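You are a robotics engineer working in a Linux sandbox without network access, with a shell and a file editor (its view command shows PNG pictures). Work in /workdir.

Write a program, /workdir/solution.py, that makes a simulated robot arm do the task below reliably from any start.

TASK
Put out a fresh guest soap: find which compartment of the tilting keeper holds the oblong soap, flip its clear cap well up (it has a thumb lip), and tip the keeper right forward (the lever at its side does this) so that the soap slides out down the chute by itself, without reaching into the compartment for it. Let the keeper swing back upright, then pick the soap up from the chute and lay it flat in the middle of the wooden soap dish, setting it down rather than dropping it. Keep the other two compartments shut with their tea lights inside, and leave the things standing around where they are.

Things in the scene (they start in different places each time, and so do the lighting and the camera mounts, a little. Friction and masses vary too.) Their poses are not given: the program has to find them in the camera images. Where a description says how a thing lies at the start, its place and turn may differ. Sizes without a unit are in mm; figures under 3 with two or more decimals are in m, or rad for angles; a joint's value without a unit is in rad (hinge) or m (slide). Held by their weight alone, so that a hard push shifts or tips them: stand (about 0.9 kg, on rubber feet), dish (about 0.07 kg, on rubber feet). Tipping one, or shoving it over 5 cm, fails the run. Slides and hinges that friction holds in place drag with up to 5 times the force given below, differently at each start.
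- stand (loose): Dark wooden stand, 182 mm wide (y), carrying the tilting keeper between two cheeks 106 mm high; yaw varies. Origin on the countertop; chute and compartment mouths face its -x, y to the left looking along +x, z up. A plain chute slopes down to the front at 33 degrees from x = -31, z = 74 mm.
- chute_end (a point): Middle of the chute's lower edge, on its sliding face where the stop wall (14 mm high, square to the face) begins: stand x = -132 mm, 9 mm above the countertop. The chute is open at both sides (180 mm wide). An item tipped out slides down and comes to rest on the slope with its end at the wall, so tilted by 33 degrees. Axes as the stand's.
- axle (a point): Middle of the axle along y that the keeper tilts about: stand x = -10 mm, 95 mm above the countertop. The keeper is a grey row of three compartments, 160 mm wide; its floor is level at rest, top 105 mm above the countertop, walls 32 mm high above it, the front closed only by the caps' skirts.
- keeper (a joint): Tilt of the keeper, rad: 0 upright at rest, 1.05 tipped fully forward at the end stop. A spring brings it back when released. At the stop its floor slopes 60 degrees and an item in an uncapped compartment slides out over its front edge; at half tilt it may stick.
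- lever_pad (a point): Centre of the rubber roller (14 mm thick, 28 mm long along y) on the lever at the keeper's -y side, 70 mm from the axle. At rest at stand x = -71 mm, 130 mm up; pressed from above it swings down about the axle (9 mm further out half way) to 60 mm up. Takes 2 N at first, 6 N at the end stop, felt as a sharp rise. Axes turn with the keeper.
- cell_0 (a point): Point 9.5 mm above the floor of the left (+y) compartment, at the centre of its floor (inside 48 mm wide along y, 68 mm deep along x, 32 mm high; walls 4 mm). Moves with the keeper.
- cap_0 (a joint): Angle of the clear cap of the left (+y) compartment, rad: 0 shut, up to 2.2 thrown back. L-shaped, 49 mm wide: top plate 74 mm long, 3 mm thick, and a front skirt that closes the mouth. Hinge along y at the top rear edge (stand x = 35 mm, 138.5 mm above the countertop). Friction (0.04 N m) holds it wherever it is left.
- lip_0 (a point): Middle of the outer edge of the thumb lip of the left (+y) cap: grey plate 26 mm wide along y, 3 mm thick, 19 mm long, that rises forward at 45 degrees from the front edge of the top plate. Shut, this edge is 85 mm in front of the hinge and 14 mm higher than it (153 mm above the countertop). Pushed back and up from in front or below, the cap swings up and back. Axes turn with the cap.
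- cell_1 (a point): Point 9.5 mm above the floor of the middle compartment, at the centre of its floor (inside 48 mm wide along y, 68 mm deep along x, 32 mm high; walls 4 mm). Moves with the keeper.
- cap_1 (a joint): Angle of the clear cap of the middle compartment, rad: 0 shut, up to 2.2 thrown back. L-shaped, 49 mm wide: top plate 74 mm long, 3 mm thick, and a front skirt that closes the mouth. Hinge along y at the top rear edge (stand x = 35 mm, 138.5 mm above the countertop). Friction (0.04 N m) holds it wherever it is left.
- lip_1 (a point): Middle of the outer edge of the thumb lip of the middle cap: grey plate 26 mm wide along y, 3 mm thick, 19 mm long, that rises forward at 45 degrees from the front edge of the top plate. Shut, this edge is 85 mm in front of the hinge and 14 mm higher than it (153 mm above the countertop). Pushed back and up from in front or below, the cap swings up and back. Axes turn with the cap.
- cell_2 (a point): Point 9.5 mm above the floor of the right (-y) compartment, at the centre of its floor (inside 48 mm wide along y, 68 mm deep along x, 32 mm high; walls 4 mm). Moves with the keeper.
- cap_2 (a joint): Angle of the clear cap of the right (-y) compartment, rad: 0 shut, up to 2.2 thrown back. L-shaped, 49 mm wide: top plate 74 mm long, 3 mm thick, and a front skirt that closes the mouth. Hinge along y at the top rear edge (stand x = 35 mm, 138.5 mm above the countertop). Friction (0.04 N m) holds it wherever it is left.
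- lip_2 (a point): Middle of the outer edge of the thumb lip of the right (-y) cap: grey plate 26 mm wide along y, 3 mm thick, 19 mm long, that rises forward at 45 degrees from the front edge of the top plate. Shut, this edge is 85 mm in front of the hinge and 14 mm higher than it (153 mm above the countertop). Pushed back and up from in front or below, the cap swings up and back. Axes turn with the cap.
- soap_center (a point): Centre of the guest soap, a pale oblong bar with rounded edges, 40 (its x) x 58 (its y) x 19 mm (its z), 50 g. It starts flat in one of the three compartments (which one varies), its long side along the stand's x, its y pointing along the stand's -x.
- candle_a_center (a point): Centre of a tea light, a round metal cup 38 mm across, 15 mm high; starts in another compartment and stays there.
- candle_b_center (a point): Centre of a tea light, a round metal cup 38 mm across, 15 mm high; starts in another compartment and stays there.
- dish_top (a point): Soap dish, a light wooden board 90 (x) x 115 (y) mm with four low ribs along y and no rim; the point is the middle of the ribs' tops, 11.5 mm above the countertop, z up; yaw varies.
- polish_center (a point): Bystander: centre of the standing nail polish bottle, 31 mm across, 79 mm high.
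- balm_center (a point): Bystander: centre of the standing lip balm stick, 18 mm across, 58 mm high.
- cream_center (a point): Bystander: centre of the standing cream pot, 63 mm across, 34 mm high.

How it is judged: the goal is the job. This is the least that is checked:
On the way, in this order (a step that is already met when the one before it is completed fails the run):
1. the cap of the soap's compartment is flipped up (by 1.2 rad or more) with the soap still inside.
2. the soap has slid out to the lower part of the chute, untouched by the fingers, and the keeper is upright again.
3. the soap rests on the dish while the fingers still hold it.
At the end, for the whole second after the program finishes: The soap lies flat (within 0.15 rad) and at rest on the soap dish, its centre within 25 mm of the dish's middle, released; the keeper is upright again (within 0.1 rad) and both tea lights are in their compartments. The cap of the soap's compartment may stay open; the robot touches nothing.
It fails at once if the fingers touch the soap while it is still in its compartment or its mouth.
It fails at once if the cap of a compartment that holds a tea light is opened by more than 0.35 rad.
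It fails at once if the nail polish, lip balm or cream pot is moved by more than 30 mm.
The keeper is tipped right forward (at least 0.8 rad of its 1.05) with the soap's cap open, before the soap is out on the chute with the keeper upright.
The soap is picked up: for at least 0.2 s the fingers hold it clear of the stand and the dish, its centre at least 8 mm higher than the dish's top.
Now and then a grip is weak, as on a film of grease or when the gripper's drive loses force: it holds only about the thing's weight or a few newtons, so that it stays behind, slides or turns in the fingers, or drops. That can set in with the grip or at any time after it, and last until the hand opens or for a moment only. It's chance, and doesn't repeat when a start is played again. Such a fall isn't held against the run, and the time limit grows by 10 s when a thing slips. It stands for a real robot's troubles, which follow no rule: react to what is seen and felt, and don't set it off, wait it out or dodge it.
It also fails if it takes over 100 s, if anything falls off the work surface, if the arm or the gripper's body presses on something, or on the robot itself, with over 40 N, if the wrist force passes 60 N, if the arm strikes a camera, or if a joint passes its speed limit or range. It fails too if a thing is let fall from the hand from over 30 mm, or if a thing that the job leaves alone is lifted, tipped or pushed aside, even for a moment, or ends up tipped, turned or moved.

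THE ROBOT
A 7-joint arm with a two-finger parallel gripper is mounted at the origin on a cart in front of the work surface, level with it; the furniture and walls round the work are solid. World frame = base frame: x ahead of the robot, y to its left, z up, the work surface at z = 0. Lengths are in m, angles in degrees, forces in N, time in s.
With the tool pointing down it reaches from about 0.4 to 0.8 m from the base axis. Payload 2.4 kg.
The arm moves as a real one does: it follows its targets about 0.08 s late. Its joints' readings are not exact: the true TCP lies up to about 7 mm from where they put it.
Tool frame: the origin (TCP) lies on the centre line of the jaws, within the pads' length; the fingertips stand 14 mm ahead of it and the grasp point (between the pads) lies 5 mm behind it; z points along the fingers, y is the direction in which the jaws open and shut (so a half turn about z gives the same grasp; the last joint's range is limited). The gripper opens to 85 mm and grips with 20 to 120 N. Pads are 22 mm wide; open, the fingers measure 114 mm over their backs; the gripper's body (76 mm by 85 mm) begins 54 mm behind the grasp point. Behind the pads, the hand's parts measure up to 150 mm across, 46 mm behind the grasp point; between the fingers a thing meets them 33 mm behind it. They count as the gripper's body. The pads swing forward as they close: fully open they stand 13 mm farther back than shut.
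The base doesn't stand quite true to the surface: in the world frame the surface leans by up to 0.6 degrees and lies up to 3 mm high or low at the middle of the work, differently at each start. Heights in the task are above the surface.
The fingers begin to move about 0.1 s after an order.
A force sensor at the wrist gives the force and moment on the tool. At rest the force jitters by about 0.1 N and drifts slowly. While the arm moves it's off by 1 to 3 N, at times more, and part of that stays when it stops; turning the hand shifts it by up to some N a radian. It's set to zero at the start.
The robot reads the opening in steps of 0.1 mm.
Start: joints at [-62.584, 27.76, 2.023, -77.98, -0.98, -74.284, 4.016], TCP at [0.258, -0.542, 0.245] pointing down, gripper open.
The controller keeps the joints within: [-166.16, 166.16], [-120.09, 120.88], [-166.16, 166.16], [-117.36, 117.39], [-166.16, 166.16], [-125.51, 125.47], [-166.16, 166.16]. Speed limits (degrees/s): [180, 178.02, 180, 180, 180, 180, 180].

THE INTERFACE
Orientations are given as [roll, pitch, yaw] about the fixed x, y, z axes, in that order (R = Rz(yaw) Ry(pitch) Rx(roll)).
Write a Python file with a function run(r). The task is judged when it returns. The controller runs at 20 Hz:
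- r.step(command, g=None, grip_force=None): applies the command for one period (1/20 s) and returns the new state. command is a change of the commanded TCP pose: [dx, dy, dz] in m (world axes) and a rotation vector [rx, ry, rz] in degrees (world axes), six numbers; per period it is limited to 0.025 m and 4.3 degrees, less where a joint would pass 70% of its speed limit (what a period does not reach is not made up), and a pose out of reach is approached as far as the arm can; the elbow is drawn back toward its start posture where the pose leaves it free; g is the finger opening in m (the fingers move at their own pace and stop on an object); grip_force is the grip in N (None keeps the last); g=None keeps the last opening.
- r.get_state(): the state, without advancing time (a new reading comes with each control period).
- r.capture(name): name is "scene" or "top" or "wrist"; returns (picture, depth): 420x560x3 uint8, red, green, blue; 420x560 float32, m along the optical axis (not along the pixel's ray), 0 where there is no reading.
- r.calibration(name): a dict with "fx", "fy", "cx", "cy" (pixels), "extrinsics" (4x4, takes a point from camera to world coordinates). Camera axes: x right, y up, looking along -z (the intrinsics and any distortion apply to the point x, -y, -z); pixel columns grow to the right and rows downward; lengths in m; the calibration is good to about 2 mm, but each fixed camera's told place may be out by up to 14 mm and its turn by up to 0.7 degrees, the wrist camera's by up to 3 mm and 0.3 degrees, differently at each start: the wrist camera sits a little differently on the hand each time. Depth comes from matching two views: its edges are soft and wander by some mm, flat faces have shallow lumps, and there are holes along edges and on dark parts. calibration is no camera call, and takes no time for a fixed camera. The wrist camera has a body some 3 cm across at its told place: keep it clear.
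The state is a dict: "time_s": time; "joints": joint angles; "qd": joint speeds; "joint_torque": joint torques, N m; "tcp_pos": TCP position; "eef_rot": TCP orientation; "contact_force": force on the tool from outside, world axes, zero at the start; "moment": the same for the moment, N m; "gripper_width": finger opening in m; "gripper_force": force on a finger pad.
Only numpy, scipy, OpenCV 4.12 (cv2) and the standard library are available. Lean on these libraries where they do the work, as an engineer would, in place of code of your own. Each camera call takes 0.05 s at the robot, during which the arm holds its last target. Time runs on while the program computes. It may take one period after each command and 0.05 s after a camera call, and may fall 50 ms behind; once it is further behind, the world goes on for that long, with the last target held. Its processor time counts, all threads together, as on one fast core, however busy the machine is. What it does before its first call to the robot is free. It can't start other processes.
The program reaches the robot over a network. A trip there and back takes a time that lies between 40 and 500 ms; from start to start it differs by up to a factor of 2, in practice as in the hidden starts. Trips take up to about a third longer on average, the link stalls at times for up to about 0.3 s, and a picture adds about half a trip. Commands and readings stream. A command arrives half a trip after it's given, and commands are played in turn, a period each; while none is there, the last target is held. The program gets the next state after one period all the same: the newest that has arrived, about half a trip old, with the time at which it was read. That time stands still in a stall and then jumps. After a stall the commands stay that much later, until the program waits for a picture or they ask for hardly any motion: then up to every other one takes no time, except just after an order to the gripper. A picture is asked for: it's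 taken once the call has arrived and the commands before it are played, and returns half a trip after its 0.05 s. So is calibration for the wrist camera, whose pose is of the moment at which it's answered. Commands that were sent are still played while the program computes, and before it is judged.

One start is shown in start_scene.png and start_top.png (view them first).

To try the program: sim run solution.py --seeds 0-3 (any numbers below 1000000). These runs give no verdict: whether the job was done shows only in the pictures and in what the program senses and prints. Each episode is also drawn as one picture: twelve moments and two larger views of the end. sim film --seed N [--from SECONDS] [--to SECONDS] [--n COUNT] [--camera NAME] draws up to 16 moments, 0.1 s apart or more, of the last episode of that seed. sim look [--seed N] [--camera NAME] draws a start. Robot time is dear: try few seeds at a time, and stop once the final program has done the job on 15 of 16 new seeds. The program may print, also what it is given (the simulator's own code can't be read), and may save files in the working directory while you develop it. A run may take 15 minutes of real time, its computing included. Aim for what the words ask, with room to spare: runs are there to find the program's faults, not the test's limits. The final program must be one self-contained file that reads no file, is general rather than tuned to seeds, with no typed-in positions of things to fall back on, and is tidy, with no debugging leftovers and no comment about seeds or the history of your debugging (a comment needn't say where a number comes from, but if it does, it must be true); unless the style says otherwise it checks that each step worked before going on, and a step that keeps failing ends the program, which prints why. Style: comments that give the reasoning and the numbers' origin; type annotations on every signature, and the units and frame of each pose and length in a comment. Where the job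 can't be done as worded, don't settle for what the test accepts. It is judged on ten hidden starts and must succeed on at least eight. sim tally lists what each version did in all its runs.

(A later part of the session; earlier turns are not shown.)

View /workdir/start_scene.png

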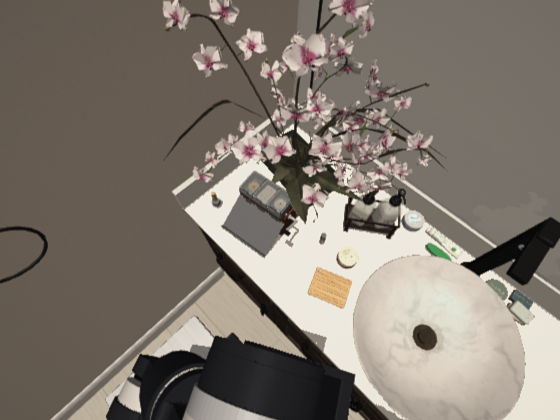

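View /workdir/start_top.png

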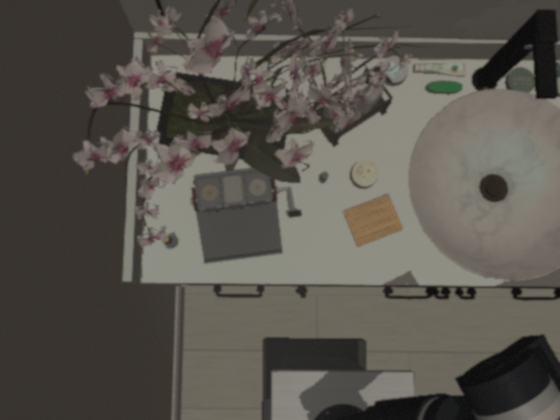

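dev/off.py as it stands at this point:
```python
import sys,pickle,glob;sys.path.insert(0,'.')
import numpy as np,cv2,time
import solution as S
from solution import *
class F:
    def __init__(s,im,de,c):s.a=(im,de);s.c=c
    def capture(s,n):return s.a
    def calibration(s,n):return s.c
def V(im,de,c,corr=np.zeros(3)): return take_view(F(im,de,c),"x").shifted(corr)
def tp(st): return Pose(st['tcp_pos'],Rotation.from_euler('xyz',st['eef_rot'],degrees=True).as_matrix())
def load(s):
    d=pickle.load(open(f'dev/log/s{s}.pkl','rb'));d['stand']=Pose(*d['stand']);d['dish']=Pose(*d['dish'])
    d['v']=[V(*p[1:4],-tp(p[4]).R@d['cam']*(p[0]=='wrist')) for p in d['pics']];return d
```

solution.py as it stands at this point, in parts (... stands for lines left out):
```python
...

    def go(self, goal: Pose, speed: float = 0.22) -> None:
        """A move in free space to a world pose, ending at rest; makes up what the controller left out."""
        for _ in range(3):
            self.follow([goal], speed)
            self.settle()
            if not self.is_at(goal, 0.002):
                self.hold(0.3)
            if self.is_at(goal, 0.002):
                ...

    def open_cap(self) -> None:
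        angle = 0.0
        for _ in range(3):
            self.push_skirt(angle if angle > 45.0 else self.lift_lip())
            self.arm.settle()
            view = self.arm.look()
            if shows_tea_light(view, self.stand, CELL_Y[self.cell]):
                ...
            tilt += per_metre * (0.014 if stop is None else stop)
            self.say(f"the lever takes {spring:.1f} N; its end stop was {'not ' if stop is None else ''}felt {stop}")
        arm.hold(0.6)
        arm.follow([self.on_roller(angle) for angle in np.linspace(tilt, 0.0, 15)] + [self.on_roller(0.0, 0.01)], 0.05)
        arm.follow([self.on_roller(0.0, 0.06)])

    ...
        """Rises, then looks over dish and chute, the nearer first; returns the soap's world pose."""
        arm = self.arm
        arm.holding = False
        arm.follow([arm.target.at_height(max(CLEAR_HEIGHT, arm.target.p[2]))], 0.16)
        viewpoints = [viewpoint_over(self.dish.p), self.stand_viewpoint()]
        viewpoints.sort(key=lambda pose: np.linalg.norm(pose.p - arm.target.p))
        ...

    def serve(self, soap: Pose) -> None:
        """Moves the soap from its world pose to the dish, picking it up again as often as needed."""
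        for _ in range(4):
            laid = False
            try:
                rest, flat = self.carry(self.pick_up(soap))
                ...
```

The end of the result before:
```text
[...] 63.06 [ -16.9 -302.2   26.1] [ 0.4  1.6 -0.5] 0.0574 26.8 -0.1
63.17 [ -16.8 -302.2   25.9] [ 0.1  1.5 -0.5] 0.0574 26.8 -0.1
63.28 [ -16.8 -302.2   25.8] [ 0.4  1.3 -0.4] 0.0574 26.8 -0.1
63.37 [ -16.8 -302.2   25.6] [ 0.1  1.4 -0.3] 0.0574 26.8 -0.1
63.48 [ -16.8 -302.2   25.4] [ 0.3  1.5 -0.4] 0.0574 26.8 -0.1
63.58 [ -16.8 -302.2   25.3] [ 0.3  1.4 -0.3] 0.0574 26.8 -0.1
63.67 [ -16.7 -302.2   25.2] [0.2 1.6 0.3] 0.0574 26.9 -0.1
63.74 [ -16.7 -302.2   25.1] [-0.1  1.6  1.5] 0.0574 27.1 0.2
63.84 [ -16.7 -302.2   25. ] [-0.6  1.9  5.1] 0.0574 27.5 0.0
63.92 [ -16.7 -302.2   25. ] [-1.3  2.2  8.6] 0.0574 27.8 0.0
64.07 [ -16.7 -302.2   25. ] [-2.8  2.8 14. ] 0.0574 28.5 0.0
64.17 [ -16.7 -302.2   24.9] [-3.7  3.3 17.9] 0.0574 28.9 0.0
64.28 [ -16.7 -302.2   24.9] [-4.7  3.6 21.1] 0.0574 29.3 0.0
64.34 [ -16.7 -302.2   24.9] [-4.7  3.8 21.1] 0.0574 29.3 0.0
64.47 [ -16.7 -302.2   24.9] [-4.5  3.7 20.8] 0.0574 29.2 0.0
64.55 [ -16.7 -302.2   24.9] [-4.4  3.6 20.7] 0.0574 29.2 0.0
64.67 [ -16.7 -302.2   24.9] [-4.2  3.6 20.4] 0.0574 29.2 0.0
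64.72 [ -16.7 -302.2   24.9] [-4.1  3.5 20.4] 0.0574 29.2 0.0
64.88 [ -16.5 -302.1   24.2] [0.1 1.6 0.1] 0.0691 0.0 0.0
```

```bash
cd /workdir; python3 - <<'E'
import re
s=open('solution.py').read()
def rep(a,b):
    global s
    assert s.count(a)==1,a
    s=s.replace(a,b)
rep('''        for _ in range(3):
            start = arm.target
            # The relief is less than the overshoot, so that the soap stays on the dish.
            felt = arm.probe(lambda distance: start.shifted(-distance * UP), start.p[2] - rest.p[2] + 0.008, 0.0002)''','''        # Backing off keeps the pressure low; if that lifts the soap again, it is done by less.
        for relief in (0.0006, 0.0003, 0.0):
            start = arm.target
            felt = arm.probe(lambda distance: start.shifted(-distance * UP), start.p[2] - rest.p[2] + 0.008, relief)''')
rep("max(CLEAR_HEIGHT, arm.target.p[2]))], 0.16)","max(CLEAR_HEIGHT, arm.target.p[2]))], 0.16, 45.0)")
rep("[self.on_roller(0.0, 0.01)], 0.05)","[self.on_roller(0.0, 0.01)], 0.05, 25.0)")
rep("        for _ in range(4):\n            laid","        for _ in range(5):\n            laid")
open('solution.py','w').write(s)
E
cp solution.py dev/verbose.py; cat > dev/t11.py <<'E'
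from off import *
d=load(12);v=d['v'][4];so=find_soap(v,d['stand'],d['dish'],d['sur']);P=v.cloud[(soap_distance(so,v.cloud)<.003)&(so.to_local(v.cloud)[:,2]*np.sign(so.R[2,2])>-.003)]
for r in(.003,.004,.005,.006,.007,.008):
    S.SOAP_ROUNDING=r;p,_=fit_soap(P,[so],np.eye(6));print(r,np.abs(soap_distance(p,P)).mean())
E
python3 dev/t11.py; cat solution.py | head -420
```

```bash
cd /workdir; tail -n +421 solution.py
```

```text
  blob 1969 0.037 0.058 1.0 1.0
0.003 0.0005515228952149017
0.004 0.0005329272883587159
0.005 0.0005175490214736673
0.006 0.0005101482397757533
0.007 0.0005356911130610025
0.008 0.0005988667142285075
"""Put out a guest soap: open its cap, tip the keeper, move the soap from the chute to the dish.

Lengths are in m, forces in N and angles in degrees throughout. Frames:
  world  the robot's base.
  stand  as in the task: origin on the countertop, the chute toward -x, z up.
  tool   origin at the TCP, z along the fingers, y along the jaws' travel, the camera on the +x side.
  soap   origin at its centre, x across (40 mm), y along (58 mm), z through its thickness (19 mm).
"""
from __future__ import annotations

from contextlib import suppress
from dataclasses import dataclass, replace
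from itertools import product
from typing import Any, Callable, Iterator, Sequence

import cv2
import numpy as np
from scipy.optimize import least_squares
from scipy.spatial import cKDTree
from scipy.spatial.transform import Rotation

Array = np.ndarray
PERIOD = 0.05  # s, one control step
UP = np.array([0.0, 0.0, 1.0])

# The stand, in the stand frame. From the task's description unless marked as measured.
CHUTE_END = np.array([-0.132, 0.009])  # x, z
CHUTE_TOP_X = -0.031
CHUTE_HALF_WIDTH = 0.090
CHUTE_SLOPE = np.tan(np.radians(33.0))
CELL_Y = (0.052, 0.0, -0.052)  # 48 mm inside plus a 4 mm wall
CELL_NAMES = ("left", "middle", "right")
HINGE = np.array([0.035, 0.1385])  # x, z of the caps' hinge
# Outline of a shut cap, x, z from its hinge.
CAP_CORNER = np.array([-0.074, 0.0])
CAP_LIP = np.array([-0.085, 0.014])
CAP_SKIRT = np.array([-0.074, -0.033])
AXLE = np.array([-0.010, 0.095])  # x, z
ROLLER = np.array([-0.061, 0.035])  # x, z from the axle, at rest
ROLLER_Y = -0.121  # measured in wrist depth pictures
ROLLER_RADIUS = 0.007
KEEPER_STOP = np.degrees(1.05)

SOAP_HALF = np.array([0.020, 0.029, 0.0095])  # soap frame
SOAP_ROUNDING = 0.006  # edge radius
TEA_LIGHT_RADIUS = 0.019
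DISH_HALF = np.array([0.045, 0.0575])  # x, y of the dish
DISH_HEIGHT = 0.0115

# The hand, in the tool frame.
TIP_Z = 0.014  # fingertips, jaws shut
PAD_HALF = 0.011  # along x
CAMERA = np.array([0.073, -0.0215, -0.129])  # from the wrist camera's calibration
GRIP_FORCE = 25.0  # 50 times the soap's weight, yet it would slide before the wrist is overloaded
JAW_ROOM = 0.022  # how much wider than the soap the jaws open round it

CLEAR_HEIGHT = 0.19  # world z of the TCP at which the hand passes over the lever and the shut caps
CARRY_HEIGHT = 0.10  # world z of the TCP at which the hand's body, though not the fingers, clears the lever
HOVER = 0.020  # this far above its resting place, the fingertips clear a soap that has dropped on the dish

# The arm, from a fit of the TCP's readings to the joints' readings.
SHOULDER = np.array([0.0, 0.0, 0.268])  # world
WRIST_TO_TCP = 0.300
# The elbow's limit keeps the wrist 0.44 m from the shoulder. The controller gains up to
# 0.06 m by swinging the elbow out; 0.405 m leaves some of that in reserve.
NEAREST_WRIST = 0.405


class Failure(Exception):
    """A step that cannot be completed; the message says why."""


class Blocked(Failure):
    """A move met a force that it should not have."""


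class Slip(Exception):
    """The soap is not, or no longer, between the fingers."""


# ---------------------------------------------------------------- geometry

@dataclass(frozen=True)
class Pose:
    """A frame's origin (m) and rotation matrix within a parent frame."""
    p: Array
    R: Array

    def __matmul__(self, child: Pose) -> Pose:
        return Pose(self.to_parent(child.p), self.R @ child.R)

    def inverse(self) -> Pose:
        return Pose(-self.R.T @ self.p, self.R.T)

    def to_parent(self, points: Any) -> Array:
        return np.asarray(points) @ self.R.T + self.p

    def to_local(self, points: Any) -> Array:
        return (np.asarray(points) - self.p) @ self.R

    def shifted(self, offset: Any) -> Pose:
        """The same frame moved by an offset (m, parent's axes)."""
        return Pose(self.p + offset, self.R)

    def at_height(self, z: float) -> Pose:
        return Pose(np.array([self.p[0], self.p[1], z]), self.R)


def turn(axis: str, degrees: float) -> Array:
    return Rotation.from_euler(axis, degrees, degrees=True).as_matrix()


def hand_down(yaw: float, lean: float = 0.0) -> Array:
    """Tool rotation: fingers down, camera toward `yaw`, the wrist leaning away from that side."""
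    return turn("z", yaw) @ turn("y", -lean) @ turn("x", 180.0)


def swing(xz: Array, degrees: float) -> Array:
    """Turns stand x, z about the y axis; positive lifts what lies in front (-x) of the pivot."""
    c, s = np.cos(np.radians(degrees)), np.sin(np.radians(degrees))
    return xz @ np.array([[c, -s], [s, c]])


def heading(R: Array) -> float:
    return float(np.degrees(np.arctan2(R[1, 0], R[0, 0])))


def wrapped(degrees: float) -> float:
    return (degrees + 180.0) % 360.0 - 180.0


def angle_between(a: Array, b: Array) -> float:
    """Angle between two unit vectors."""
    return float(np.degrees(np.arccos(np.clip(a @ b, -1.0, 1.0))))


def turn_vector(a: Pose, b: Pose) -> Array:
    """Rotation vector (degrees, parent's axes) that takes a to b."""
    return Rotation.from_matrix(b.R @ a.R.T).as_rotvec(degrees=True)


def between(a: Pose, b: Pose, share: float) -> Pose:
    step = Rotation.from_rotvec(share * turn_vector(a, b), degrees=True).as_matrix()
    return Pose(a.p + share * (b.p - a.p), step @ a.R)


def upright_frame(normal: Array, yaw: float = 0.0) -> Array:
    """Rotation whose z is `normal` and whose x points roughly toward `yaw`."""
    y = np.cross(normal, turn("z", yaw)[:, 0])
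    y /= np.linalg.norm(y)
    return np.column_stack([np.cross(y, normal), y, normal])


def squared(R: Array) -> Array:
    """The rotation nearest to R that has one axis exactly along y, as the jaws make it."""
    axis = R[:, np.abs(R[1]).argmax()]
    return Rotation.align_vectors([[0.0, np.sign(axis[1]), 0.0]], [axis])[0].as_matrix() @ R


def box_distance(points: Array, half: Array) -> Array:
    """Signed distance (m) of points to a box centred on their origin."""
    q = np.abs(points) - half
    return np.linalg.norm(np.maximum(q, 0.0), axis=-1) + np.minimum(q.max(axis=-1), 0.0)


def lattice(xs: Any, ys: Any, zs: Any) -> Array:
    return np.stack(np.meshgrid(xs, ys, zs, indexing="ij"), axis=-1).reshape(-1, 3)


def chute_height(x: Any) -> Array:
    """Stand z of the chute's face at stand x."""
    return CHUTE_END[1] + (x - CHUTE_END[0]) * CHUTE_SLOPE


def tip_z(opening: float) -> float:
    """Tool z of the fingertips: their links swing on an arc, 13 mm back at 85 mm opening."""
    return TIP_Z - 0.013 * (opening / 0.085) ** 2


def wrist_distance(tool: Pose) -> float:
    """Distance (m) from shoulder to wrist at a world pose."""
    return float(np.linalg.norm(tool.to_parent([0.0, 0.0, -WRIST_TO_TCP]) - SHOULDER))


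def reachable(tool: Pose) -> bool:
    """Whether a world pose suits the elbow's and the last joint's limits (166, less a reserve)."""
    wrist = tool.to_parent([0.0, 0.0, -WRIST_TO_TCP])
    last_joint = wrapped(np.degrees(np.arctan2(wrist[1], wrist[0])) - heading(tool.R))
    return NEAREST_WRIST <= wrist_distance(tool) <= 0.80 and abs(last_joint) < 135.0


def tilt_of(tool: Pose) -> float:
    """How far the fingers point from straight down, at a world pose."""
    return angle_between(tool.R[:, 2], -UP)


def most_lean(place: Callable[[float], Pose], limit: float) -> float:
    """The largest lean toward the robot, up to `limit`, at which the world pose place(lean) is in reach."""
    return next((lean for lean in np.arange(limit, 0.0, -1.0) if reachable(place(lean))), 0.0)


def viewpoint_over(spot: Array) -> Pose:
    """World tool pose, higher than the lever, with the camera above a world point."""
    return Pose(np.array([spot[0] - 0.025, spot[1] - 0.020, 0.21]), hand_down(0.0, 5.0))


def round_the_base(start: Pose, goal: Pose) -> list[Pose]:
    """World poses on a curve about the base; a straight line would cut inside the arm's reach."""
    curve = []
    for share in np.linspace(0.0, 1.0, 12)[1:]:
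        pose = between(start, goal, share)
        scale = np.interp(share, [0, 1], [np.hypot(*start.p[:2]), np.hypot(*goal.p[:2])]) / np.hypot(*pose.p[:2])
        curve.append(Pose(pose.p * [scale, scale, 1.0], pose.R))
    return curve


def stand_outline(open_cell: int) -> Array:
    """Stand points on everything of it that the hand could hit, with one cap open."""
    across = np.linspace(-CHUTE_HALF_WIDTH, CHUTE_HALF_WIDTH, 19)
    chute = lattice(np.linspace(CHUTE_END[0], CHUTE_TOP_X, 11), across, 0.0)
    chute[:, 2] = chute_height(chute[:, 0])
    parts = [chute, lattice(-0.141, across, 0.021),  # the stop wall's top
             lattice(np.linspace(-0.039, 0.039, 7), across[[0, -1]], np.linspace(0.07, 0.106, 4)),  # cheeks
             lattice(np.linspace(-0.039, 0.039, 7), np.linspace(-0.08, 0.08, 13), [0.105, 0.14])]  # keeper
    for cell, y in enumerate(CELL_Y):
        for corner, half_width in ((CAP_LIP, 0.013), (CAP_CORNER, 0.0245), (CAP_SKIRT, 0.0245)):
            x, z = HINGE + swing(corner, 90.0 if cell == open_cell else 2.0)
            parts.append(lattice(x, y + np.linspace(-half_width, half_width, 5), z))
    x, z = AXLE + ROLLER
    rim = [-ROLLER_RADIUS, ROLLER_RADIUS]
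    parts.append(lattice(np.add(x, rim), ROLLER_Y + np.linspace(-0.014, 0.014, 4), np.add(z, rim)))
    parts.append(np.linspace([AXLE[0], ROLLER_Y, AXLE[1]], [x, ROLLER_Y, z], 7))
    return np.vstack(parts)


def grasps(soap: Pose) -> Iterator[tuple[Pose, float, float]]:
    """Ways to hold the soap such that it can be laid flat.

    Yields the tool's pose in the soap's parent frame, the width held (m), and how awkward the
    grip is, in degrees of slant against the soap's normal: a square grip overlaps the soap
    most and needs no tilt at the dish; one off centre or lengthwise costs extra.
    """
    for side_up, quarter in product((0.0, 180.0), range(4)):
        frame = soap @ Pose(np.zeros(3), turn("x", side_up) @ turn("z", 90.0 * quarter))
        width = 2 * SOAP_HALF[(quarter + 1) % 2]
        for slant in np.arange(-45.0, 46.0, 3.0):
            R = hand_down(0.0, slant)
            # The pads' lower corner stays 4 mm above the underside, more than the camera's
            # error, and the pads cross the soap just above its centre.
            height = 0.004 - SOAP_HALF[2] + PAD_HALF * abs(np.sin(np.radians(slant)))
            tips = 0.003 * UP + R[:, 2] * (height - 0.003) / R[2, 2]
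            for aside in (0.0, -0.009, 0.009):
                tool = Pose(tips + [aside, 0.0, 0.0] - tip_z(width) * R[:, 2], R)
                yield frame @ tool, width, abs(slant) + 2000.0 * abs(aside) + 500.0 * width


def balls(centres: Array, radius: float = 0.0) -> Array:
    """Obstacles as rows of world x, y, z and a radius (m) that stands for their uncertainty."""
    return np.column_stack([centres, np.full(len(centres), radius)])


def hand_clearance(tool: Pose, opening: float, loaded: bool, obstacles: Array) -> float:
    """Least distance (m) from the obstacle balls to boxes round the hand at a world pose.

    The boxes follow the description and the links as the wrist camera sees them; those of
    flange and wrist are estimates.
    """
    fingers = opening / 2 + 0.015
    boxes = [  # centre, half size; tool frame
        ((0.0, 0.0, -0.010), (PAD_HALF, fingers, 0.022)),
        ((0.0, 0.0, -0.065), (0.020, min(0.075, fingers + 0.035), 0.033)),  # links
        ((0.0, 0.0, -0.105), (0.038, 0.043, 0.046)),  # body
        ((0.0, 0.0, -0.200), (0.045, 0.045, 0.050)),  # flange
        ((0.0, 0.0, -0.300), (0.085, 0.085, 0.055)),  # wrist
        (CAMERA, (0.015, 0.015, 0.015)),
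    ]
    if loaded:
        boxes.append(((0.0, 0.0, 0.008), (0.029, 0.020, 0.018)))  # the soap, at its usual slant
    local = tool.to_local(obstacles[:, :3])
    near = (np.abs(local[:, 0]) < 0.11) & (np.abs(local[:, 1]) < 0.11)
    local, radii = local[near], obstacles[near, 3]
    return min(float((box_distance(local - centre, np.array(half)) - radii).min(initial=1.0))
               for centre, half in boxes)


def poses_along(path: Sequence[Pose]) -> Iterator[Pose]:
    """Poses along waypoints, no more than 20 mm and 12 degrees apart."""
    for a, b in zip(path, path[1:]):
        steps = max(np.linalg.norm(b.p - a.p) / 0.020, np.linalg.norm(turn_vector(a, b)) / 12.0)
        for share in np.linspace(0.0, 1.0, int(steps) + 2):
            yield between(a, b, share)


@dataclass(frozen=True)
class Option:
    """One way to do a move."""
    cost: float
    paths: list[tuple[list[Pose], float]]  # world waypoints, with the jaws' opening (m) along them
    choice: Any


@dataclass(frozen=True)
class Grasp:
    """The hand goes straight from `entry` to `tool` (world poses) and back."""
    entry: Pose
    tool: Pose
    width: float  # m, of the soap between the pads
    opening: float  # m, on the way in


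def best_option(options: Sequence[Option], loaded: bool, obstacles: Array, cost_per_mm: float) -> Option | None:
    """The cheapest option that hits nothing, paying for each mm that its clearance is below 10."""
    wanted, best_cost, best = 0.010, np.inf, None
    for option in sorted(options, key=lambda option: option.cost):
        if option.cost >= best_cost:
            break
        needed = max(0.001, wanted - 0.001 * (best_cost - option.cost) / cost_per_mm)
        room = wanted
        for pose, opening in ((pose, opening) for path, opening in option.paths for pose in poses_along(path)):
            room = min(room, hand_clearance(pose, opening, loaded, obstacles))
            if room <= needed:
                break
        else:
            best_cost, best = option.cost + 1000.0 * cost_per_mm * (wanted - room), option
            br = room
    print("  room", best and round(br, 4))
    return best


# ---------------------------------------------------------------- pictures

@dataclass(frozen=True)
class View:
    """A picture with the world position (m) of each pixel."""
    colour: Array
    points: Array  # rows x columns x 3
    valid: Array  # pixels with a reading, away from the smeared edges between depths
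    camera: Pose  # world; looks along its -z
    intrinsics: tuple[float, float, float, float]  # fx, fy, cx, cy in pixels

    @property
    def cloud(self) -> Array:
        return self.points[self.valid]

    def shifted(self, offset: Array) -> View:
        """The view as it would be with the camera's place corrected by `offset` (m, world)."""
        return replace(self, points=self.points + offset, camera=self.camera.shifted(offset))

    def pixels(self, world: Array) -> Array:
        """Column and row at which world points appear."""
        fx, fy, cx, cy = self.intrinsics
        x, y, z = np.moveaxis(self.camera.to_local(world), -1, 0)
        return np.stack([cx - fx * x / z, cy + fy * y / z], axis=-1).astype(np.float32)


def take_view(r: Any, name: str) -> View:
    colour, depth = r.capture(name)
    told = r.calibration(name)
    fx, fy, cx, cy = (told[key] for key in ("fx", "fy", "cx", "cy"))
    extrinsics = np.asarray(told["extrinsics"])
    camera = Pose(extrinsics[:3, 3], extrinsics[:3, :3])
    row, column = np.indices(depth.shape)
    local = np.stack([(column - cx) / fx * depth, (cy - row) / fy * depth, -depth], axis=-1)
    kernel = np.ones((3, 3), np.uint8)
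    nearest = cv2.erode(np.where(depth > 0, depth, np.float32(99.0)), kernel)
    valid = (depth > 0) & (cv2.dilate(depth, kernel) - nearest < 0.03 * depth)
    return View(colour, camera.to_parent(local), valid, camera, (fx, fy, cx, cy))


def thinned(points: Array, least: int) -> Array:
    """One point for each 12 mm cube with at least `least` of them; lone ones are depth noise."""
    keys = np.floor(points / 0.012).astype(np.int64) @ [1 << 40, 1 << 20, 1]
    _, first, count = np.unique(keys, return_index=True, return_counts=True)
    return points[first[count >= least]]


def fit_countertop(cloud: Array) -> Pose:
    """World pose of the countertop (z = 0 on it, x and y as the world's) from world points."""
    # A fixed camera's errors put the countertop up to about 25 mm off.
    near = cloud[(np.abs(cloud[:, 2]) < 0.03) & (np.hypot(cloud[:, 0], cloud[:, 1]) > 0.35)][::5]
    if len(near) < 500:
        raise Failure("the countertop is not in view")
    centre, normal = np.median(near, axis=0), UP
    for tolerance in (0.012, 0.006, 0.003, 0.002):
        inliers = near[np.abs((near - centre) @ normal) < tolerance]
        centre, normal = inliers.mean(axis=0), np.linalg.eigh(np.cov(inliers.T))[1][:, 0]
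        normal = normal * np.sign(normal[2])
    return Pose(UP * (centre @ normal) / normal[2], upright_frame(normal))


def match_heights(points: Array, template: Array, yaws: range, name: str) -> Pose:
    """Where a template of x, y, height samples best fits the points (m, countertop frame)."""
    cell, corner, shape, pad = 0.004, np.array([0.25, -0.6]), (150, 300), 50  # the arm's reach
    edges = [corner[i] + cell * (np.arange(shape[i] + 1) - 0.5) for i in (0, 1)]
    total = np.histogram2d(points[:, 0], points[:, 1], edges, weights=points[:, 2])[0]
    count = np.histogram2d(points[:, 0], points[:, 1], edges)[0]
    heights = np.where(count > 0, total / np.maximum(count, 1), -1.0).astype(np.float32)
    heights = np.pad(cv2.medianBlur(heights, 3), pad, constant_values=-1.0)
    agrees = {h: (np.abs(heights - h) < 0.005).astype(np.uint8) for h in set(template[:, 2])}
    best_share, best = 0.0, None
    for yaw in yaws:
        offsets = np.round((template @ turn("z", yaw).T)[:, :2] / cell).astype(int) + pad
        votes = np.zeros(shape, np.uint8)
        for (i, j), h in zip(offsets, template[:, 2]):
            votes += agrees[h][i:i + shape[0], j:j + shape[1]]
        _, peak, _, (j, i) = cv2.minMaxLoc(cv2.blur(votes.astype(np.float32), (3, 3)))
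        if peak / len(template) > best_share:
            best_share = peak / len(template)
            best = Pose(np.append(corner + cell * np.array([i, j]), 0.0), turn("z", yaw))
    if best_share < 0.6:
        raise Failure(f"the {name} was not found: the best place fits by {best_share:.0%}")
    return best


def stand_template() -> Array:
    """Stand points on the chute, on the caps and on the countertop round the chute."""
    chute = lattice(np.arange(-0.120, -0.059, 0.012), np.linspace(-0.082, 0.082, 9), 0.0)
    chute[:, 2] = chute_height(chute[:, 0])
    return np.vstack([chute, lattice([-0.025, -0.005, 0.015], np.linspace(-0.07, 0.07, 7), 0.142),
                      lattice(np.arange(-0.13, -0.08, 0.01), [-0.102, 0.102], 0.0),
```

```text
                      lattice(-0.154, np.linspace(-0.08, 0.08, 9), 0.0)])


def dish_template() -> Array:
    """Points on the dish (between its board's and its ribs' height) and 10 mm outside it."""
    return np.vstack([lattice(np.linspace(-0.038, 0.038, 7), np.linspace(-0.05, 0.05, 9), 0.010),
                      lattice([-0.055, 0.055], np.linspace(-0.055, 0.055, 9), 0.0),
                      lattice(np.linspace(-0.04, 0.04, 7), [-0.067, 0.067], 0.0)])


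def on_countertop(guess: Pose, countertop: Pose) -> Pose:
    """A world pose set upright onto the countertop."""
    local = countertop.inverse() @ guess
    return countertop @ Pose(local.p * [1, 1, 0], turn("z", heading(local.R)))


def refine_stand(view: View, guess: Pose) -> Pose:
    """World pose of the stand: the chute's face gives x and yaw, its two edges give y."""
    stand = on_countertop(guess, fit_countertop(view.cloud))
    cloud = view.cloud[np.linalg.norm(stand.to_local(view.cloud), axis=1) < 0.25]
    for tolerance in (0.020, 0.008, 0.003, 0.003):
        x, y, z = stand.to_local(cloud).T
        above = z - chute_height(x)
        face = (x > -0.115) & (x < -0.06) & (np.abs(above) < tolerance) & (z > 0.016)
        # The fullest strip of the chute's width leaves out things that stand beside it.
        middles = np.arange(-0.040, 0.041, 0.002)
        filling = (np.abs(y[face][:, None] - middles) < CHUTE_HALF_WIDTH - 0.002).sum(axis=0)
        face &= np.abs(y - middles[filling.argmax()]) < CHUTE_HALF_WIDTH + 0.004
        if face.sum() < 1000:
            raise Failure("the chute is not where it was expected")
        twist, offset = np.polyfit(y[face], above[face], 1) / CHUTE_SLOPE
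        right, left = np.percentile(y[face], [0.5, 99.5])
        stand = stand @ Pose(np.array([-offset, (left + right) / 2, 0.0]), turn("z", np.degrees(twist)))
    if abs(left - right - 2 * CHUTE_HALF_WIDTH) > 0.010:
        raise Failure(f"the chute measures {1000 * (left - right):.0f} mm across, not 180")
    return stand


def refine_dish(view: View, guess: Pose) -> Pose | None:
    """World pose of the middle of the dish's top, if its board's whole outline is seen."""
    base = on_countertop(guess, fit_countertop(view.cloud))
    local = base.to_local(view.points)
    board = view.valid & (np.abs(local[..., 2] - 0.0095) < 0.0045) & (np.hypot(local[..., 0], local[..., 1]) < 0.11)
    board = cv2.morphologyEx(board.astype(np.uint8), cv2.MORPH_CLOSE, np.ones((3, 3), np.uint8))
    board = cv2.morphologyEx(board, cv2.MORPH_OPEN, np.ones((9, 9), np.uint8))
    count, labels, stats, _ = cv2.connectedComponentsWithStats(board)
    if count < 2:
        return None
    largest = view.valid & (labels == 1 + stats[1:, cv2.CC_STAT_AREA].argmax())
    centre, size, yaw = cv2.minAreaRect(local[largest][:, :2].astype(np.float32))
    if np.abs(np.sort(size) - 2 * DISH_HALF).max() > 0.012:
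        return None
    return base @ Pose(np.append(centre, DISH_HEIGHT), turn("z", yaw + (90.0 if size[0] > size[1] else 0.0)))


def camera_error(view: View, tool: Pose) -> Array:
    """How far (m, tool x and y) the shut pads are seen from where they are known to be."""
    x, y, z = tool.to_local(view.cloud).T
    pads = (z > -0.020) & (z < 0.0) & (np.abs(x - PAD_HALF) < 0.005) & (np.abs(y) < 0.012)
    if pads.sum() < 100:
        raise Failure("the fingers are not seen by the wrist camera")
    side = np.percentile(x[pads], 70)
    face = pads & (np.abs(x - side) < 0.0012)
    return np.array([np.median(x[face]) - PAD_HALF, np.percentile(y[face], [3, 97]).mean(), 0.0])


def soap_evidence(view: View, stand: Pose, cell_y: float) -> float:
    """How much better the soap's outline fits the edges in a compartment than a tea light's.

    Depth stops at the clear caps, so this takes the colour picture. Positive means soap,
    negative a tea light; what a leaf hides counts for neither.
    """
    step = 0.0005  # m per pixel of the picture straightened at the height of the things' upper edges
    xs, ys = np.arange(-0.042, 0.040, step), cell_y + np.arange(-0.027, 0.027, step)
    pixels = view.pixels(stand.to_parent(lattice(xs, ys, 0.120))).reshape(len(xs), len(ys), 2)
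    height = np.where(view.valid, stand.to_local(view.points)[..., 2], 0.0).astype(np.float32)
    covered = cv2.remap(height, pixels, None, cv2.INTER_NEAREST, borderValue=1.0) > 0.148  # above the caps
    clear = cv2.dilate(covered.astype(np.uint8), np.ones((11, 11), np.uint8)) == 0
    # In the logarithm an edge is as strong in shadow as in light.
    picture = cv2.remap(np.log(view.colour.astype(np.float32) + 10.0), pixels, None, cv2.INTER_LINEAR)
    picture = cv2.GaussianBlur(picture, (0, 0), 1.5).mean(axis=2)
    # Directions are complex numbers, stand x + iy; faint edges are scaled down.
    edges = cv2.Sobel(picture, cv2.CV_32F, 0, 1) + 1j * cv2.Sobel(picture, cv2.CV_32F, 1, 0)
    edges = clear * edges / np.hypot(np.abs(edges), 0.05)

    def best_fit(field: Array, pattern: Array) -> float:
        score = sum(cv2.matchTemplate(part(field).astype(np.float32), part(pattern).astype(np.float32), cv2.TM_CCORR)
                    for part in (np.real, np.imag))
        return float(score.max() / (np.abs(pattern) ** 2).sum())

    def offsets(half_x: int, half_y: int) -> Array:
        return step * (np.arange(-half_x, half_x + 1)[:, None] + 1j * np.arange(-half_y, half_y + 1))

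    # A tea light's rim shades both ways, which doubling the angles evens out. Only the diagonal
    # share of its edges counts, since walls and soap run along the axes.
    spoke = offsets(40, 40)
    ring = np.abs(np.abs(spoke) - (TEA_LIGHT_RADIUS - 0.0005)) < 0.0012
    circle = best_fit(edges ** 2, 1j * ring * np.sin(2 * np.angle(spoke)))
    # The soap is brighter than the floor all round.
    spoke = offsets(62, 44)
    core = SOAP_HALF - SOAP_ROUNDING
    outward = spoke - np.clip(spoke.real, -core[1], core[1]) - 1j * np.clip(spoke.imag, -core[0], core[0])
    rim = np.abs(np.abs(outward) - (SOAP_ROUNDING - 0.0005)) < 0.0012
    bar = best_fit(edges, -1.0 * rim * np.exp(1j * np.angle(outward)))
    # Walls and a tea light together partly pass for the soap's outline, so the circle weighs more.
    return bar - 1.5 * circle


def keeper_upright(view: View, stand: Pose) -> bool:
    """Whether the lever's roller is seen at rest; a tilt of 0.1 rad would lower it by 6 mm."""
    x, y, z = stand.to_local(view.cloud).T
    rest = AXLE + ROLLER
    top = (np.abs(x - rest[0]) < 0.006) & (np.abs(y - ROLLER_Y) < 0.012) & (np.abs(z - rest[1] - ROLLER_RADIUS) < 0.004)
    print('  roller', top.sum())
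    return top.sum() > 20


def cap_angle(view: View, stand: Pose, cell_y: float) -> float:
    """A cap's opening angle: the one at which its outline meets most of the depth points."""
    local = stand.to_local(view.cloud)
    xz = local[np.abs(local[:, 1] - cell_y) < 0.010][:, [0, 2]] - HINGE
    xz = xz[np.linalg.norm(xz, axis=1) < 0.095]
    if len(xz) < 100:
        raise Failure("the cap is not in view")
    outline = np.vstack([np.linspace(CAP_CORNER, end, 12) for end in (CAP_CORNER / 2, CAP_LIP, CAP_SKIRT)])
    tree, angles = cKDTree(xz), np.arange(-4.0, 130.0, 2.0)
    misfit = [np.minimum(tree.query(swing(outline, angle))[0], 0.006).mean() for angle in angles]
    return float(angles[np.argmin(misfit)])


def shows_tea_light(view: View, stand: Pose, cell_y: float) -> bool:
    """Whether the thing in an open compartment is too low for the soap, whose top is at 124 mm."""
    x, y, z = stand.to_local(view.cloud).T
    top = z[(np.abs(x + 0.005) < 0.015) & (np.abs(y - cell_y) < 0.012) & (z > 0.10) & (z < 0.135)]
    return len(top) > 100 and np.median(top) < 0.122


def soap_distance(soap: Pose, points: Array) -> Array:
    """Signed distance (m) of points, in the soap's parent frame, from its surface."""
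    return box_distance(soap.to_local(points), SOAP_HALF - SOAP_ROUNDING) - SOAP_ROUNDING


def fit_soap(points: Array, guesses: Sequence[Pose], freedoms: Array) -> tuple[Pose, float]:
    """Fits the soap's shape to points; returns its pose in their frame and the share that fits.

    Each row of `freedoms` is one way it may move: a shift (m) and a rotation vector (rad).
    """
    points = points[::max(1, len(points) // 400)]

    def moved(guess: Pose, amounts: Array) -> Pose:
        change = amounts @ freedoms
        return Pose(guess.p + change[:3], Rotation.from_rotvec(change[3:]).as_matrix() @ guess.R)

    def residuals(amounts: Array, guess: Pose) -> Array:
        # The small pull toward the guess settles whatever the points leave open.
        return np.append(1000.0 * soap_distance(moved(guess, amounts), points), 20.0 * amounts)

    fits = [(least_squares(residuals, np.zeros(len(freedoms)), args=(guess,), loss="soft_l1",
                           x_scale=0.01, max_nfev=25), guess) for guess in guesses]
    result, guess = min(fits, key=lambda fit: fit[0].cost)
    soap = moved(guess, result.x)
    return soap, float(np.mean(np.abs(soap_distance(soap, points)) < 0.002))


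def share_seen(soap: Pose, view: View) -> float:
    """How much of the surface that a soap at this world pose would show the camera is there."""
    box = lattice(*(np.linspace(-half, half, count) for half, count in zip(SOAP_HALF, (9, 13, 5))))
    box = box[box_distance(box, SOAP_HALF) > -1e-6]
    core = np.clip(box, SOAP_ROUNDING - SOAP_HALF, SOAP_HALF - SOAP_ROUNDING)
    normals = (box - core) / np.linalg.norm(box - core, axis=1, keepdims=True)
    eye = soap.to_local(view.camera.p)
    facing = (core + SOAP_ROUNDING * normals)[normals @ eye > 0.6 * np.linalg.norm(eye)]
    local = soap.to_local(view.cloud)
    return float(np.mean(cKDTree(local[np.linalg.norm(local, axis=1) < 0.045]).query(facing)[0] < 0.003))


def find_soap(view: View, stand: Pose, dish: Pose, surroundings: Array) -> Pose | None:
    """World pose of the soap if it lies in view on the chute, the dish or the countertop."""
    x, y, z = np.moveaxis(stand.to_local(view.points), -1, 0)
    abreast = np.abs(y) < CHUTE_HALF_WIDTH + 0.004
    support = np.where(abreast & (x > -0.148), np.maximum(chute_height(x), 0.019), 0.0)  # 19 mm: the stop wall
    support[(np.abs(dish.to_local(view.points)[..., :2]) < DISH_HALF + 0.004).all(axis=-1)] = DISH_HEIGHT
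    raised = view.valid & (z > support + 0.006) & (z < 0.085) & ~(abreast & (x > CHUTE_TOP_X - 0.01))
    raised &= (y < 0.17) & (y > -0.42)  # between the far sides of the stand and the dish, with a margin
    # What stood there from the start is not the soap.
    raised[raised] = np.isinf(cKDTree(surroundings).query(view.points[raised], distance_upper_bound=0.012)[0])
    blobs = cv2.morphologyEx(raised.astype(np.uint8), cv2.MORPH_CLOSE, np.ones((3, 3), np.uint8))
    _, labels, stats, _ = cv2.connectedComponentsWithStats(blobs)
    best_share, best = 0.7, None
    for label in 1 + np.flatnonzero(stats[1:, cv2.CC_STAT_AREA] > 400):
        points = view.points[raised & (labels == label)]
        centre = points.mean(axis=0)
        variance, axes = np.linalg.eigh(np.cov(points.T))
        _, width, length = np.sqrt(12 * np.abs(variance))  # of an evenly filled rectangle
        if not (0.014 < width < 0.05 and 0.04 < length < 0.072):
            continue
        normal = axes[:, 0] * np.sign(axes[:, 0] @ (view.camera.p - centre))
        flat = np.column_stack([np.cross(axes[:, 2], normal), axes[:, 2], normal])
        guesses = [Pose(centre - 0.008 * normal, flat), Pose(centre - 0.016 * normal, flat @ turn("y", 90.0))]
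        soap, share = fit_soap(points, guesses, np.eye(6))
        print("  blob", len(points), round(width, 3), round(length, 3), round(share, 2), round(share_seen(soap, view), 2))
        share *= share_seen(soap, view)
        if share > best_share:
            best_share, best = share, soap
    return best


def soap_in_hand(view: View, tool: Pose, opening: float, expected: Pose, floor: float) -> Pose:
    """Tool-frame pose of the held soap, which can only slide and turn in the pads' plane.

    Points below world height `floor` are left out.
    """
    local = tool.to_local(view.cloud[view.cloud[:, 2] > floor])
    points = local[(np.abs(local[:, 1]) < opening / 2 - 0.005) & (np.hypot(local[:, 0], local[:, 2] - 0.012) < 0.048)]
    if len(points) < 300:
        raise Slip("it is not seen between the fingers")
    guesses = [Pose(expected.p, turn("y", angle) @ expected.R) for angle in (0.0, -35.0, 35.0)]
    soap, share = fit_soap(points, guesses, np.eye(6)[[0, 2, 4]])
    print("  in hand", len(points), round(share, 2), (soap.p - expected.p).round(4), turn_vector(expected, soap).round(1))
    return soap if share > 0.6 else expected


def resting_pose(held: Pose, opening: float, dish: Pose, yaw: float) -> tuple[Pose, bool]:
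    """World tool pose that lays the soap, `held` in the tool frame, on the middle of the dish.

    The flag tells whether it will lie flat there, carried by the dish. If the soap has slid or
    turned too far for that, the pose sets it down as well as can be, to be gripped afresh.
    """
    normal = -held.R[:, 2] * np.sign(held.R[2, 2])
    slant = float(np.degrees(np.arctan2(normal[0], -normal[2])))
    possible = float(np.clip(slant, -48.0, 48.0))  # any more and the hand's body nears the dish
    R = hand_down(yaw, possible)
    centre = R @ held.p
    underside = centre[2] - np.abs((R @ held.R)[2]) @ (SOAP_HALF - SOAP_ROUNDING) - SOAP_ROUNDING
    tips = R[2, 2] * tip_z(opening) - PAD_HALF * abs(R[2, 0])
    tool = Pose(-np.append(centre[:2], min(underside, tips)), R)
    return dish @ tool, slant == possible and underside < tips


# ---------------------------------------------------------------- the arm

class Arm:
    """Streams world poses to the controller, whose commands are changes of its target."""

    def __init__(self, r: Any) -> None:
        self.r = r
        self.state = r.get_state()
        self.target = self.pose
        self.camera_error = np.zeros(3)  # m, tool frame
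        self.holding = False  # while set, every step watches the grip

    @property
    def pose(self) -> Pose:
        rotation = Rotation.from_euler("xyz", self.state["eef_rot"], degrees=True)
        return Pose(np.array(self.state["tcp_pos"]), rotation.as_matrix())

    @property
    def force(self) -> Array:
        return np.array(self.state["contact_force"])

    @property
    def opening(self) -> float:
        return float(self.state["gripper_width"])

    def step(self, target: Pose, opening: float | None = None) -> None:
        command = np.concatenate([target.p - self.target.p, turn_vector(self.target, target)])
        self.state = self.r.step(command, opening, GRIP_FORCE)
        self.target = target
        if self.holding and self.opening < 0.015:  # less than the soap's thinnest side
            self.holding = False
            raise Slip("the fingers have closed on nothing")

    def hold(self, seconds: float) -> Array:
        """Stays put; returns the mean force (world) of the last 0.2 s."""
< truncated lines 275-450 >
... xz in arc], 0.04)
        self.arm.follow([self.finger_edge_at(arc[-1] + [-0.045, 0.0], lean)], 0.1)
        return 52.0

    def push_skirt(self, angle: float) -> None:
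        """Takes the cap from `angle` to upright, pushing its skirt's edge with the fingers' side.

        The fingers rise a little faster than the edge, so that their friction lifts it: that
        needs less sideways force, which could tip the stand, than going on at the lip.
        """
        angles = np.linspace(angle - 7.0, 95.0, 12)
        overlaps = np.linspace(0.019, 0.011, 12)  # how far the fingertips reach past the edge

        def place(lean: float, angle: float, overlap: float, gap: float = 0.0) -> Pose:
            offset = swing(np.array([-gap, -overlap]), -lean)
            return self.finger_edge_at(HINGE + swing(CAP_SKIRT, angle) + offset, lean)

        lean = most_lean(lambda lean: place(lean, angles[0], overlaps[0], 0.006), 30.0)
        self.arm.follow([place(lean, angles[0], -0.015, 0.006), place(lean, angles[0], overlaps[0], 0.006)], 0.08)
        self.arm.follow([place(lean, *step) for step in zip(angles, overlaps)], 0.04)
        self.arm.follow([self.arm.target.shifted(self.stand.R @ [-0.06, 0.0, 0.0])], 0.1)

    def open_cap(self) -> None:
        angle = 0.0
        for _ in range(3):
            self.push_skirt(angle if angle > 45.0 else self.lift_lip())
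            self.arm.settle()
            view = self.arm.look()
            if shows_tea_light(view, self.stand, CELL_Y[self.cell]):
                raise Failure("the opened compartment does not hold the soap")
            angle = cap_angle(view, self.stand, CELL_Y[self.cell])
            self.say(f"the {CELL_NAMES[self.cell]} cap stands at {angle:.0f} degrees")
            if angle > 80.0:
                return
        raise Failure("the cap does not come up")

    def on_roller(self, tilt: float, gap: float = 0.0) -> Pose:
        """World pose with the fingertips `gap` (m) above the lever's roller at a keeper tilt."""
        x, z = AXLE + swing(ROLLER, -tilt)
        # The tips move with the roller's turning surface, so that they need not slide on the rubber.
        x -= ROLLER_RADIUS * np.radians(tilt - KEEPER_STOP / 2)
        # Narrow side toward the keeper, 4 mm outboard: the body clears an open right cap by 10 mm.
        return self.stand @ Pose(np.array([x, ROLLER_Y - 0.004, z + ROLLER_RADIUS + TIP_Z + gap]), hand_down(-90.0))

    def tip_keeper(self) -> None:
        """Presses the lever down to its end stop, waits, and lets it rise again gently."""
        arm = self.arm
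        arm.step(arm.target, 0.005)  # slightly parted tips make a wider seat for the roller
        arm.follow([self.on_roller(0.0, 0.07)])
        arm.go(self.on_roller(0.0, 0.010), 0.1)
        free = arm.hold(0.2)[2]
        tilt = KEEPER_STOP - 4.5  # 5.5 mm short, well over the wrist camera's error
        arm.follow([self.on_roller(angle) for angle in np.linspace(0.0, tilt, 15)], 0.04)
        arm.settle()
        spring = arm.hold(0.2)[2] - free
        if spring < 2.0:
            self.say("the fingers missed the lever")
        elif spring < 9.0:  # the spring alone takes 6 N
            per_metre = np.degrees(1.0 / np.linalg.norm(ROLLER))
            stop = arm.probe(lambda distance: self.on_roller(tilt + per_metre * distance), 0.014, 0.001)
            tilt += per_metre * (0.014 if stop is None else stop)
            self.say(f"the lever takes {spring:.1f} N; its end stop was {'not ' if stop is None else ''}felt {stop}")
        arm.hold(0.6)
        arm.follow([self.on_roller(angle) for angle in np.linspace(tilt, 0.0, 15)] + [self.on_roller(0.0, 0.01)], 0.05, 25.0)
        arm.follow([self.on_roller(0.0, 0.06)])

    def dispense(self) -> Pose:
        """Tips the soap out; returns its world pose on the chute."""
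        for _ in range(3):
            self.tip_keeper()
            self.arm.step(self.arm.target, 0.06)
            self.arm.go(self.stand_viewpoint())
            view = self.arm.look()
            old = self.stand
            self.stand = refine_stand(view, self.stand)
            print("  stand moved", old.to_local(self.stand.p).round(4), turn_vector(old, self.stand).round(1), [cap_angle(view, self.stand, y) for y in CELL_Y])
            soap = find_soap(view, self.stand, self.dish, self.surroundings)
            if not keeper_upright(view, self.stand):
                self.say("the keeper has not swung back")
            elif soap is None or self.stand.to_local(soap.p)[0] > -0.095:  # -0.113 when at the wall
                self.say("the soap has not slid down")
            else:
                self.say(f"the soap is out, at stand {self.stand.to_local(soap.p).round(3)}")
                return soap
        raise Failure("the soap does not come out with the keeper upright again")

    def obstacles(self) -> Array:
        """Balls on the stand, which is known well, and on the coarsely seen things around."""
        return np.vstack([balls(self.surroundings, 0.007), balls(self.stand.to_parent(stand_outline(self.cell)))])

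    def plan_grasp(self, soap: Pose) -> Grasp:
        """The best way to get at the soap at a world pose."""
        floor = self.stand.to_local(soap.p) * [1, 1, 0] + lattice(*[np.arange(-0.16, 0.17, 0.02)] * 2, 0.0)
        dish = lattice(*(np.linspace(-half, half, 9) for half in DISH_HALF), 0.0)
        obstacles = np.vstack([self.obstacles(), balls(self.stand.to_parent(floor)), balls(self.dish.to_parent(dish))])
        # What the soap lies on comes close to the fingertips by design.
        axis = np.abs(soap.R[2]).argmax()
        local = soap.to_local(obstacles[:, :3])
        distance = np.linalg.norm(local, axis=1)
        support = (local[:, axis] * np.sign(soap.R[2, axis]) < 0.003 - SOAP_HALF[axis]) & (distance < 0.055)
        options = []
        for tool, width, awkwardness in grasps(soap):
            if tilt_of(tool) > 47.0 or abs(tool.R[2, 1]) > 0.45 or not reachable(tool):
                continue
            # Tilting or turning the hand, and using the elbow's last reserve, add to the cost.
            cost = (awkwardness + 0.3 * tilt_of(tool) + 0.05 * abs(heading(tool.R))
                    + 300.0 * max(0.0, 0.425 - wrist_distance(tool)))
            rise = max(CARRY_HEIGHT - tool.p[2], 0.04)
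            # Coming in along the fingers, or with less room round the soap, is for tight places.
            for (way, way_cost), (room, room_cost) in product(((UP, 0.0), (tool.R[:, 2], 10.0)),
                                                              ((JAW_ROOM, 0.0), (JAW_ROOM / 2, 15.0))):
                entry = tool.shifted(rise * way / way[2])
                if reachable(entry):
                    path = [tool, entry, entry.at_height(CLEAR_HEIGHT)]
                    options.append(Option(cost + way_cost + room_cost, [(path, width + room)],
                                          Grasp(entry, tool, width, width + room)))
        best = best_option(options, False, obstacles[~support & (distance < 0.55)], 4.0)
        if best is None:
            raise Failure("the soap lies where the hand cannot get round it")
        g = best.choice
        print("  grasp tilt", round(tilt_of(g.tool)), "yaw", round(heading(g.tool.R)), "wrist", round(wrist_distance(g.tool), 3), g.width, g.opening, (g.entry.p - g.tool.p).round(3), g.tool.to_local(soap.p).round(3))
        return best.choice

    def pick_up(self, soap: Pose) -> Pose:
        """Grips and lifts the soap at a world pose; returns its pose in the tool frame."""
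        arm, grasp = self.arm, self.plan_grasp(soap)
        arm.step(arm.target, grasp.opening)
        arm.follow([grasp.entry.at_height(CLEAR_HEIGHT)])
        arm.follow([grasp.entry, between(grasp.entry, grasp.tool, 0.5)], 0.12)
        try:
            arm.go(between(grasp.entry, grasp.tool, 0.6), 0.05)
            arm.go(grasp.tool, 0.025)
        except Blocked as blocked:
            arm.follow([grasp.entry], 0.07, 40.0)
            raise Slip(f"the fingers did not get round it ({blocked})") from blocked
        arm.set_jaws(0.0)
        print("  joints", arm.state["joints"].round(), "width", arm.opening, arm.force.round(1), round(arm.state["gripper_force"]))
        gripped = abs(arm.opening - grasp.width) < 0.006
        if not gripped:
            arm.set_jaws(grasp.opening)
        # Closing presses the soap down with some 10 N, which the lift takes off again.
        arm.follow([grasp.entry], 0.07, 25.0)
        if not gripped:
            raise Slip("the grip was not as wide as the soap")
        arm.holding = True
        arm.settle()
        expected = grasp.tool.inverse() @ soap
        return self.check_grip(Pose(expected.p * [1, 0, 1], squared(expected.R)), -np.inf)

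    def check_grip(self, expected: Pose, floor: float) -> Pose:
        """Looks at the held soap; returns its pose in the tool frame."""
        view = self.arm.look()
        return soap_in_hand(view, self.arm.pose, self.arm.opening, expected, floor)

    def plan_carry(self, held: Pose) -> tuple[list[Pose], float]:
        """World waypoints to above the dish for the soap `held` in the tool frame, and the yaw there.

        Low paths are preferred: a soap that slips from high up could bounce off the countertop.
        """
        start, opening = self.arm.target, self.arm.opening
        # Detours go straight sideways from the soap's place on the chute until past the roller.
        detours = [[]] + [[self.stand @ Pose(np.array([-0.118, ROLLER_Y - beyond, 0.0]), hand_down(0.0))]
                          for beyond in (0.065, 0.11)]
        options = []
        for yaw in np.arange(-180.0, 180.0, 12.0):
            rest = resting_pose(held, opening, self.dish, yaw)[0]
            rotation = abs(heading(rest.R) - heading(start.R))
            # Beyond half a turn the hand would go round the other way, into its joint's limit.
            if not reachable(rest) or wrist_distance(rest) < 0.43 or rotation > 170.0:
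                continue
            release = ([rest, rest.at_height(CLEAR_HEIGHT)], opening + JAW_ROOM)
            for height in (CARRY_HEIGHT, 0.135, CLEAR_HEIGHT):
                for detour in detours:
                    path = [pose.at_height(height) for pose in (start, *detour, rest)]
                    # Costs in degrees of turning the hand.
                    cost = rotation + 1000.0 * height + 15.0 * len(detour)
                    if all(reachable(pose) for pose in path[1:]):
                        options.append(Option(cost, [release, (path[::-1], opening)], (path, yaw)))
        obstacles = self.obstacles()
        nearby = np.linalg.norm(obstacles[:, :3] - (start.p + self.dish.p) / 2, axis=1) < 0.5
        best = best_option(options, True, obstacles[nearby], 25.0)
        if best is None:
            raise Failure("there is no room for the hand at the dish")
        print("  carry", [float(round(p.p[2], 3)) for p in best.choice[0]], "yaw", round(heading(best.choice[0][-1].R)), "tilt", round(tilt_of(best.choice[0][-1])))
        return best.choice

    def carry(self, held: Pose) -> tuple[Pose, bool]:
        """Brings the soap, `held` in the tool frame, to just above the dish; returns its resting_pose."""
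        arm = self.arm
        for _ in range(2):
            path, yaw = self.plan_carry(held)
            for waypoint in path:
                if np.linalg.norm(waypoint.p - arm.target.p) > 0.001:
                    arm.follow([waypoint], 0.14)
            arm.go(resting_pose(held, arm.opening, self.dish, yaw)[0].shifted(HOVER * UP), 0.08)
            before, held = held, self.check_grip(held, self.dish.p[2] + 0.004)
            if np.linalg.norm(turn_vector(before, held)) < 8.0:
                break
            self.say("the soap has turned in the fingers")
        return resting_pose(held, arm.opening, self.dish, yaw)

    def set_down(self, rest: Pose) -> bool:
        """Lowers the soap to about this world tool pose and lets go; tells whether the dish bore it."""
        arm = self.arm
        arm.follow([rest.shifted(HOVER * UP)], 0.05)
        free = arm.force[2]
        # Slowly, in case the soap has slid, or drops now and the fingers come down on it.
        with suppress(Blocked):
            arm.follow([rest.shifted(0.003 * UP)], 0.008, 5.0)
        arm.settle()
        borne = False
        # Backing off keeps the pressure low; if that lifts the soap again, it is done by less.
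        for relief in (0.0006, 0.0003, 0.0):
            start = arm.target
            felt = arm.probe(lambda distance: start.shifted(-distance * UP), start.p[2] - rest.p[2] + 0.008, relief)
            borne = arm.hold(0.5)[2] - free > 1.5
            print("  contact", felt, borne, round(arm.force[2] - free, 1), arm.opening, (arm.target.p - rest.p).round(4))
            if borne or felt is None:
                break
        arm.holding = False
        arm.set_jaws(arm.opening + JAW_ROOM)
        arm.follow([arm.target.shifted(0.03 * UP)], 0.06, 25.0)
        return borne

    def seek_soap(self) -> Pose:
        """Rises, then looks over dish and chute, the nearer first; returns the soap's world pose."""
        arm = self.arm
        arm.holding = False
        arm.follow([arm.target.at_height(max(CLEAR_HEIGHT, arm.target.p[2]))], 0.16, 45.0)
        viewpoints = [viewpoint_over(self.dish.p), self.stand_viewpoint()]
        viewpoints.sort(key=lambda pose: np.linalg.norm(pose.p - arm.target.p))
        gap = self.stand.to_parent([-0.14, -0.12, 0.0])
        for viewpoint in (*viewpoints, viewpoint_over(gap)):
            arm.go(viewpoint)
            soap = find_soap(arm.look(), self.stand, self.dish, self.surroundings)
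            if soap is not None:
                return soap
        raise Failure("the soap is nowhere to be seen")

    def serve(self, soap: Pose) -> None:
        """Moves the soap from its world pose to the dish, picking it up again as often as needed."""
        for _ in range(5):
            laid = False
            try:
                rest, flat = self.carry(self.pick_up(soap))
                laid = self.set_down(rest) and flat
            except Slip as slip:
                self.say(f"the soap slipped: {slip}")
            soap = self.seek_soap()
            on_dish = self.dish.inverse() @ soap
            off_centre, slope = np.hypot(*on_dish.p[:2]), np.degrees(np.arccos(min(1.0, abs(on_dish.R[2, 2]))))
            self.say(f"the soap lies {1000 * off_centre:.0f} mm from the dish's middle, {slope:.0f} degrees from flat {on_dish.p.round(4)}")
            if laid and off_centre < 0.012 and slope < 5.0:
                return
        raise Failure("the soap could not be laid on the dish")

    def run(self) -> None:
        self.survey()
        self.open_cap()
        self.serve(self.dispense())
        self.say("done")


def run(r: Any) -> None:
    try:
        Job(r).run()
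    except Failure as failure:
        print(f"Stopped: {failure}.")
```

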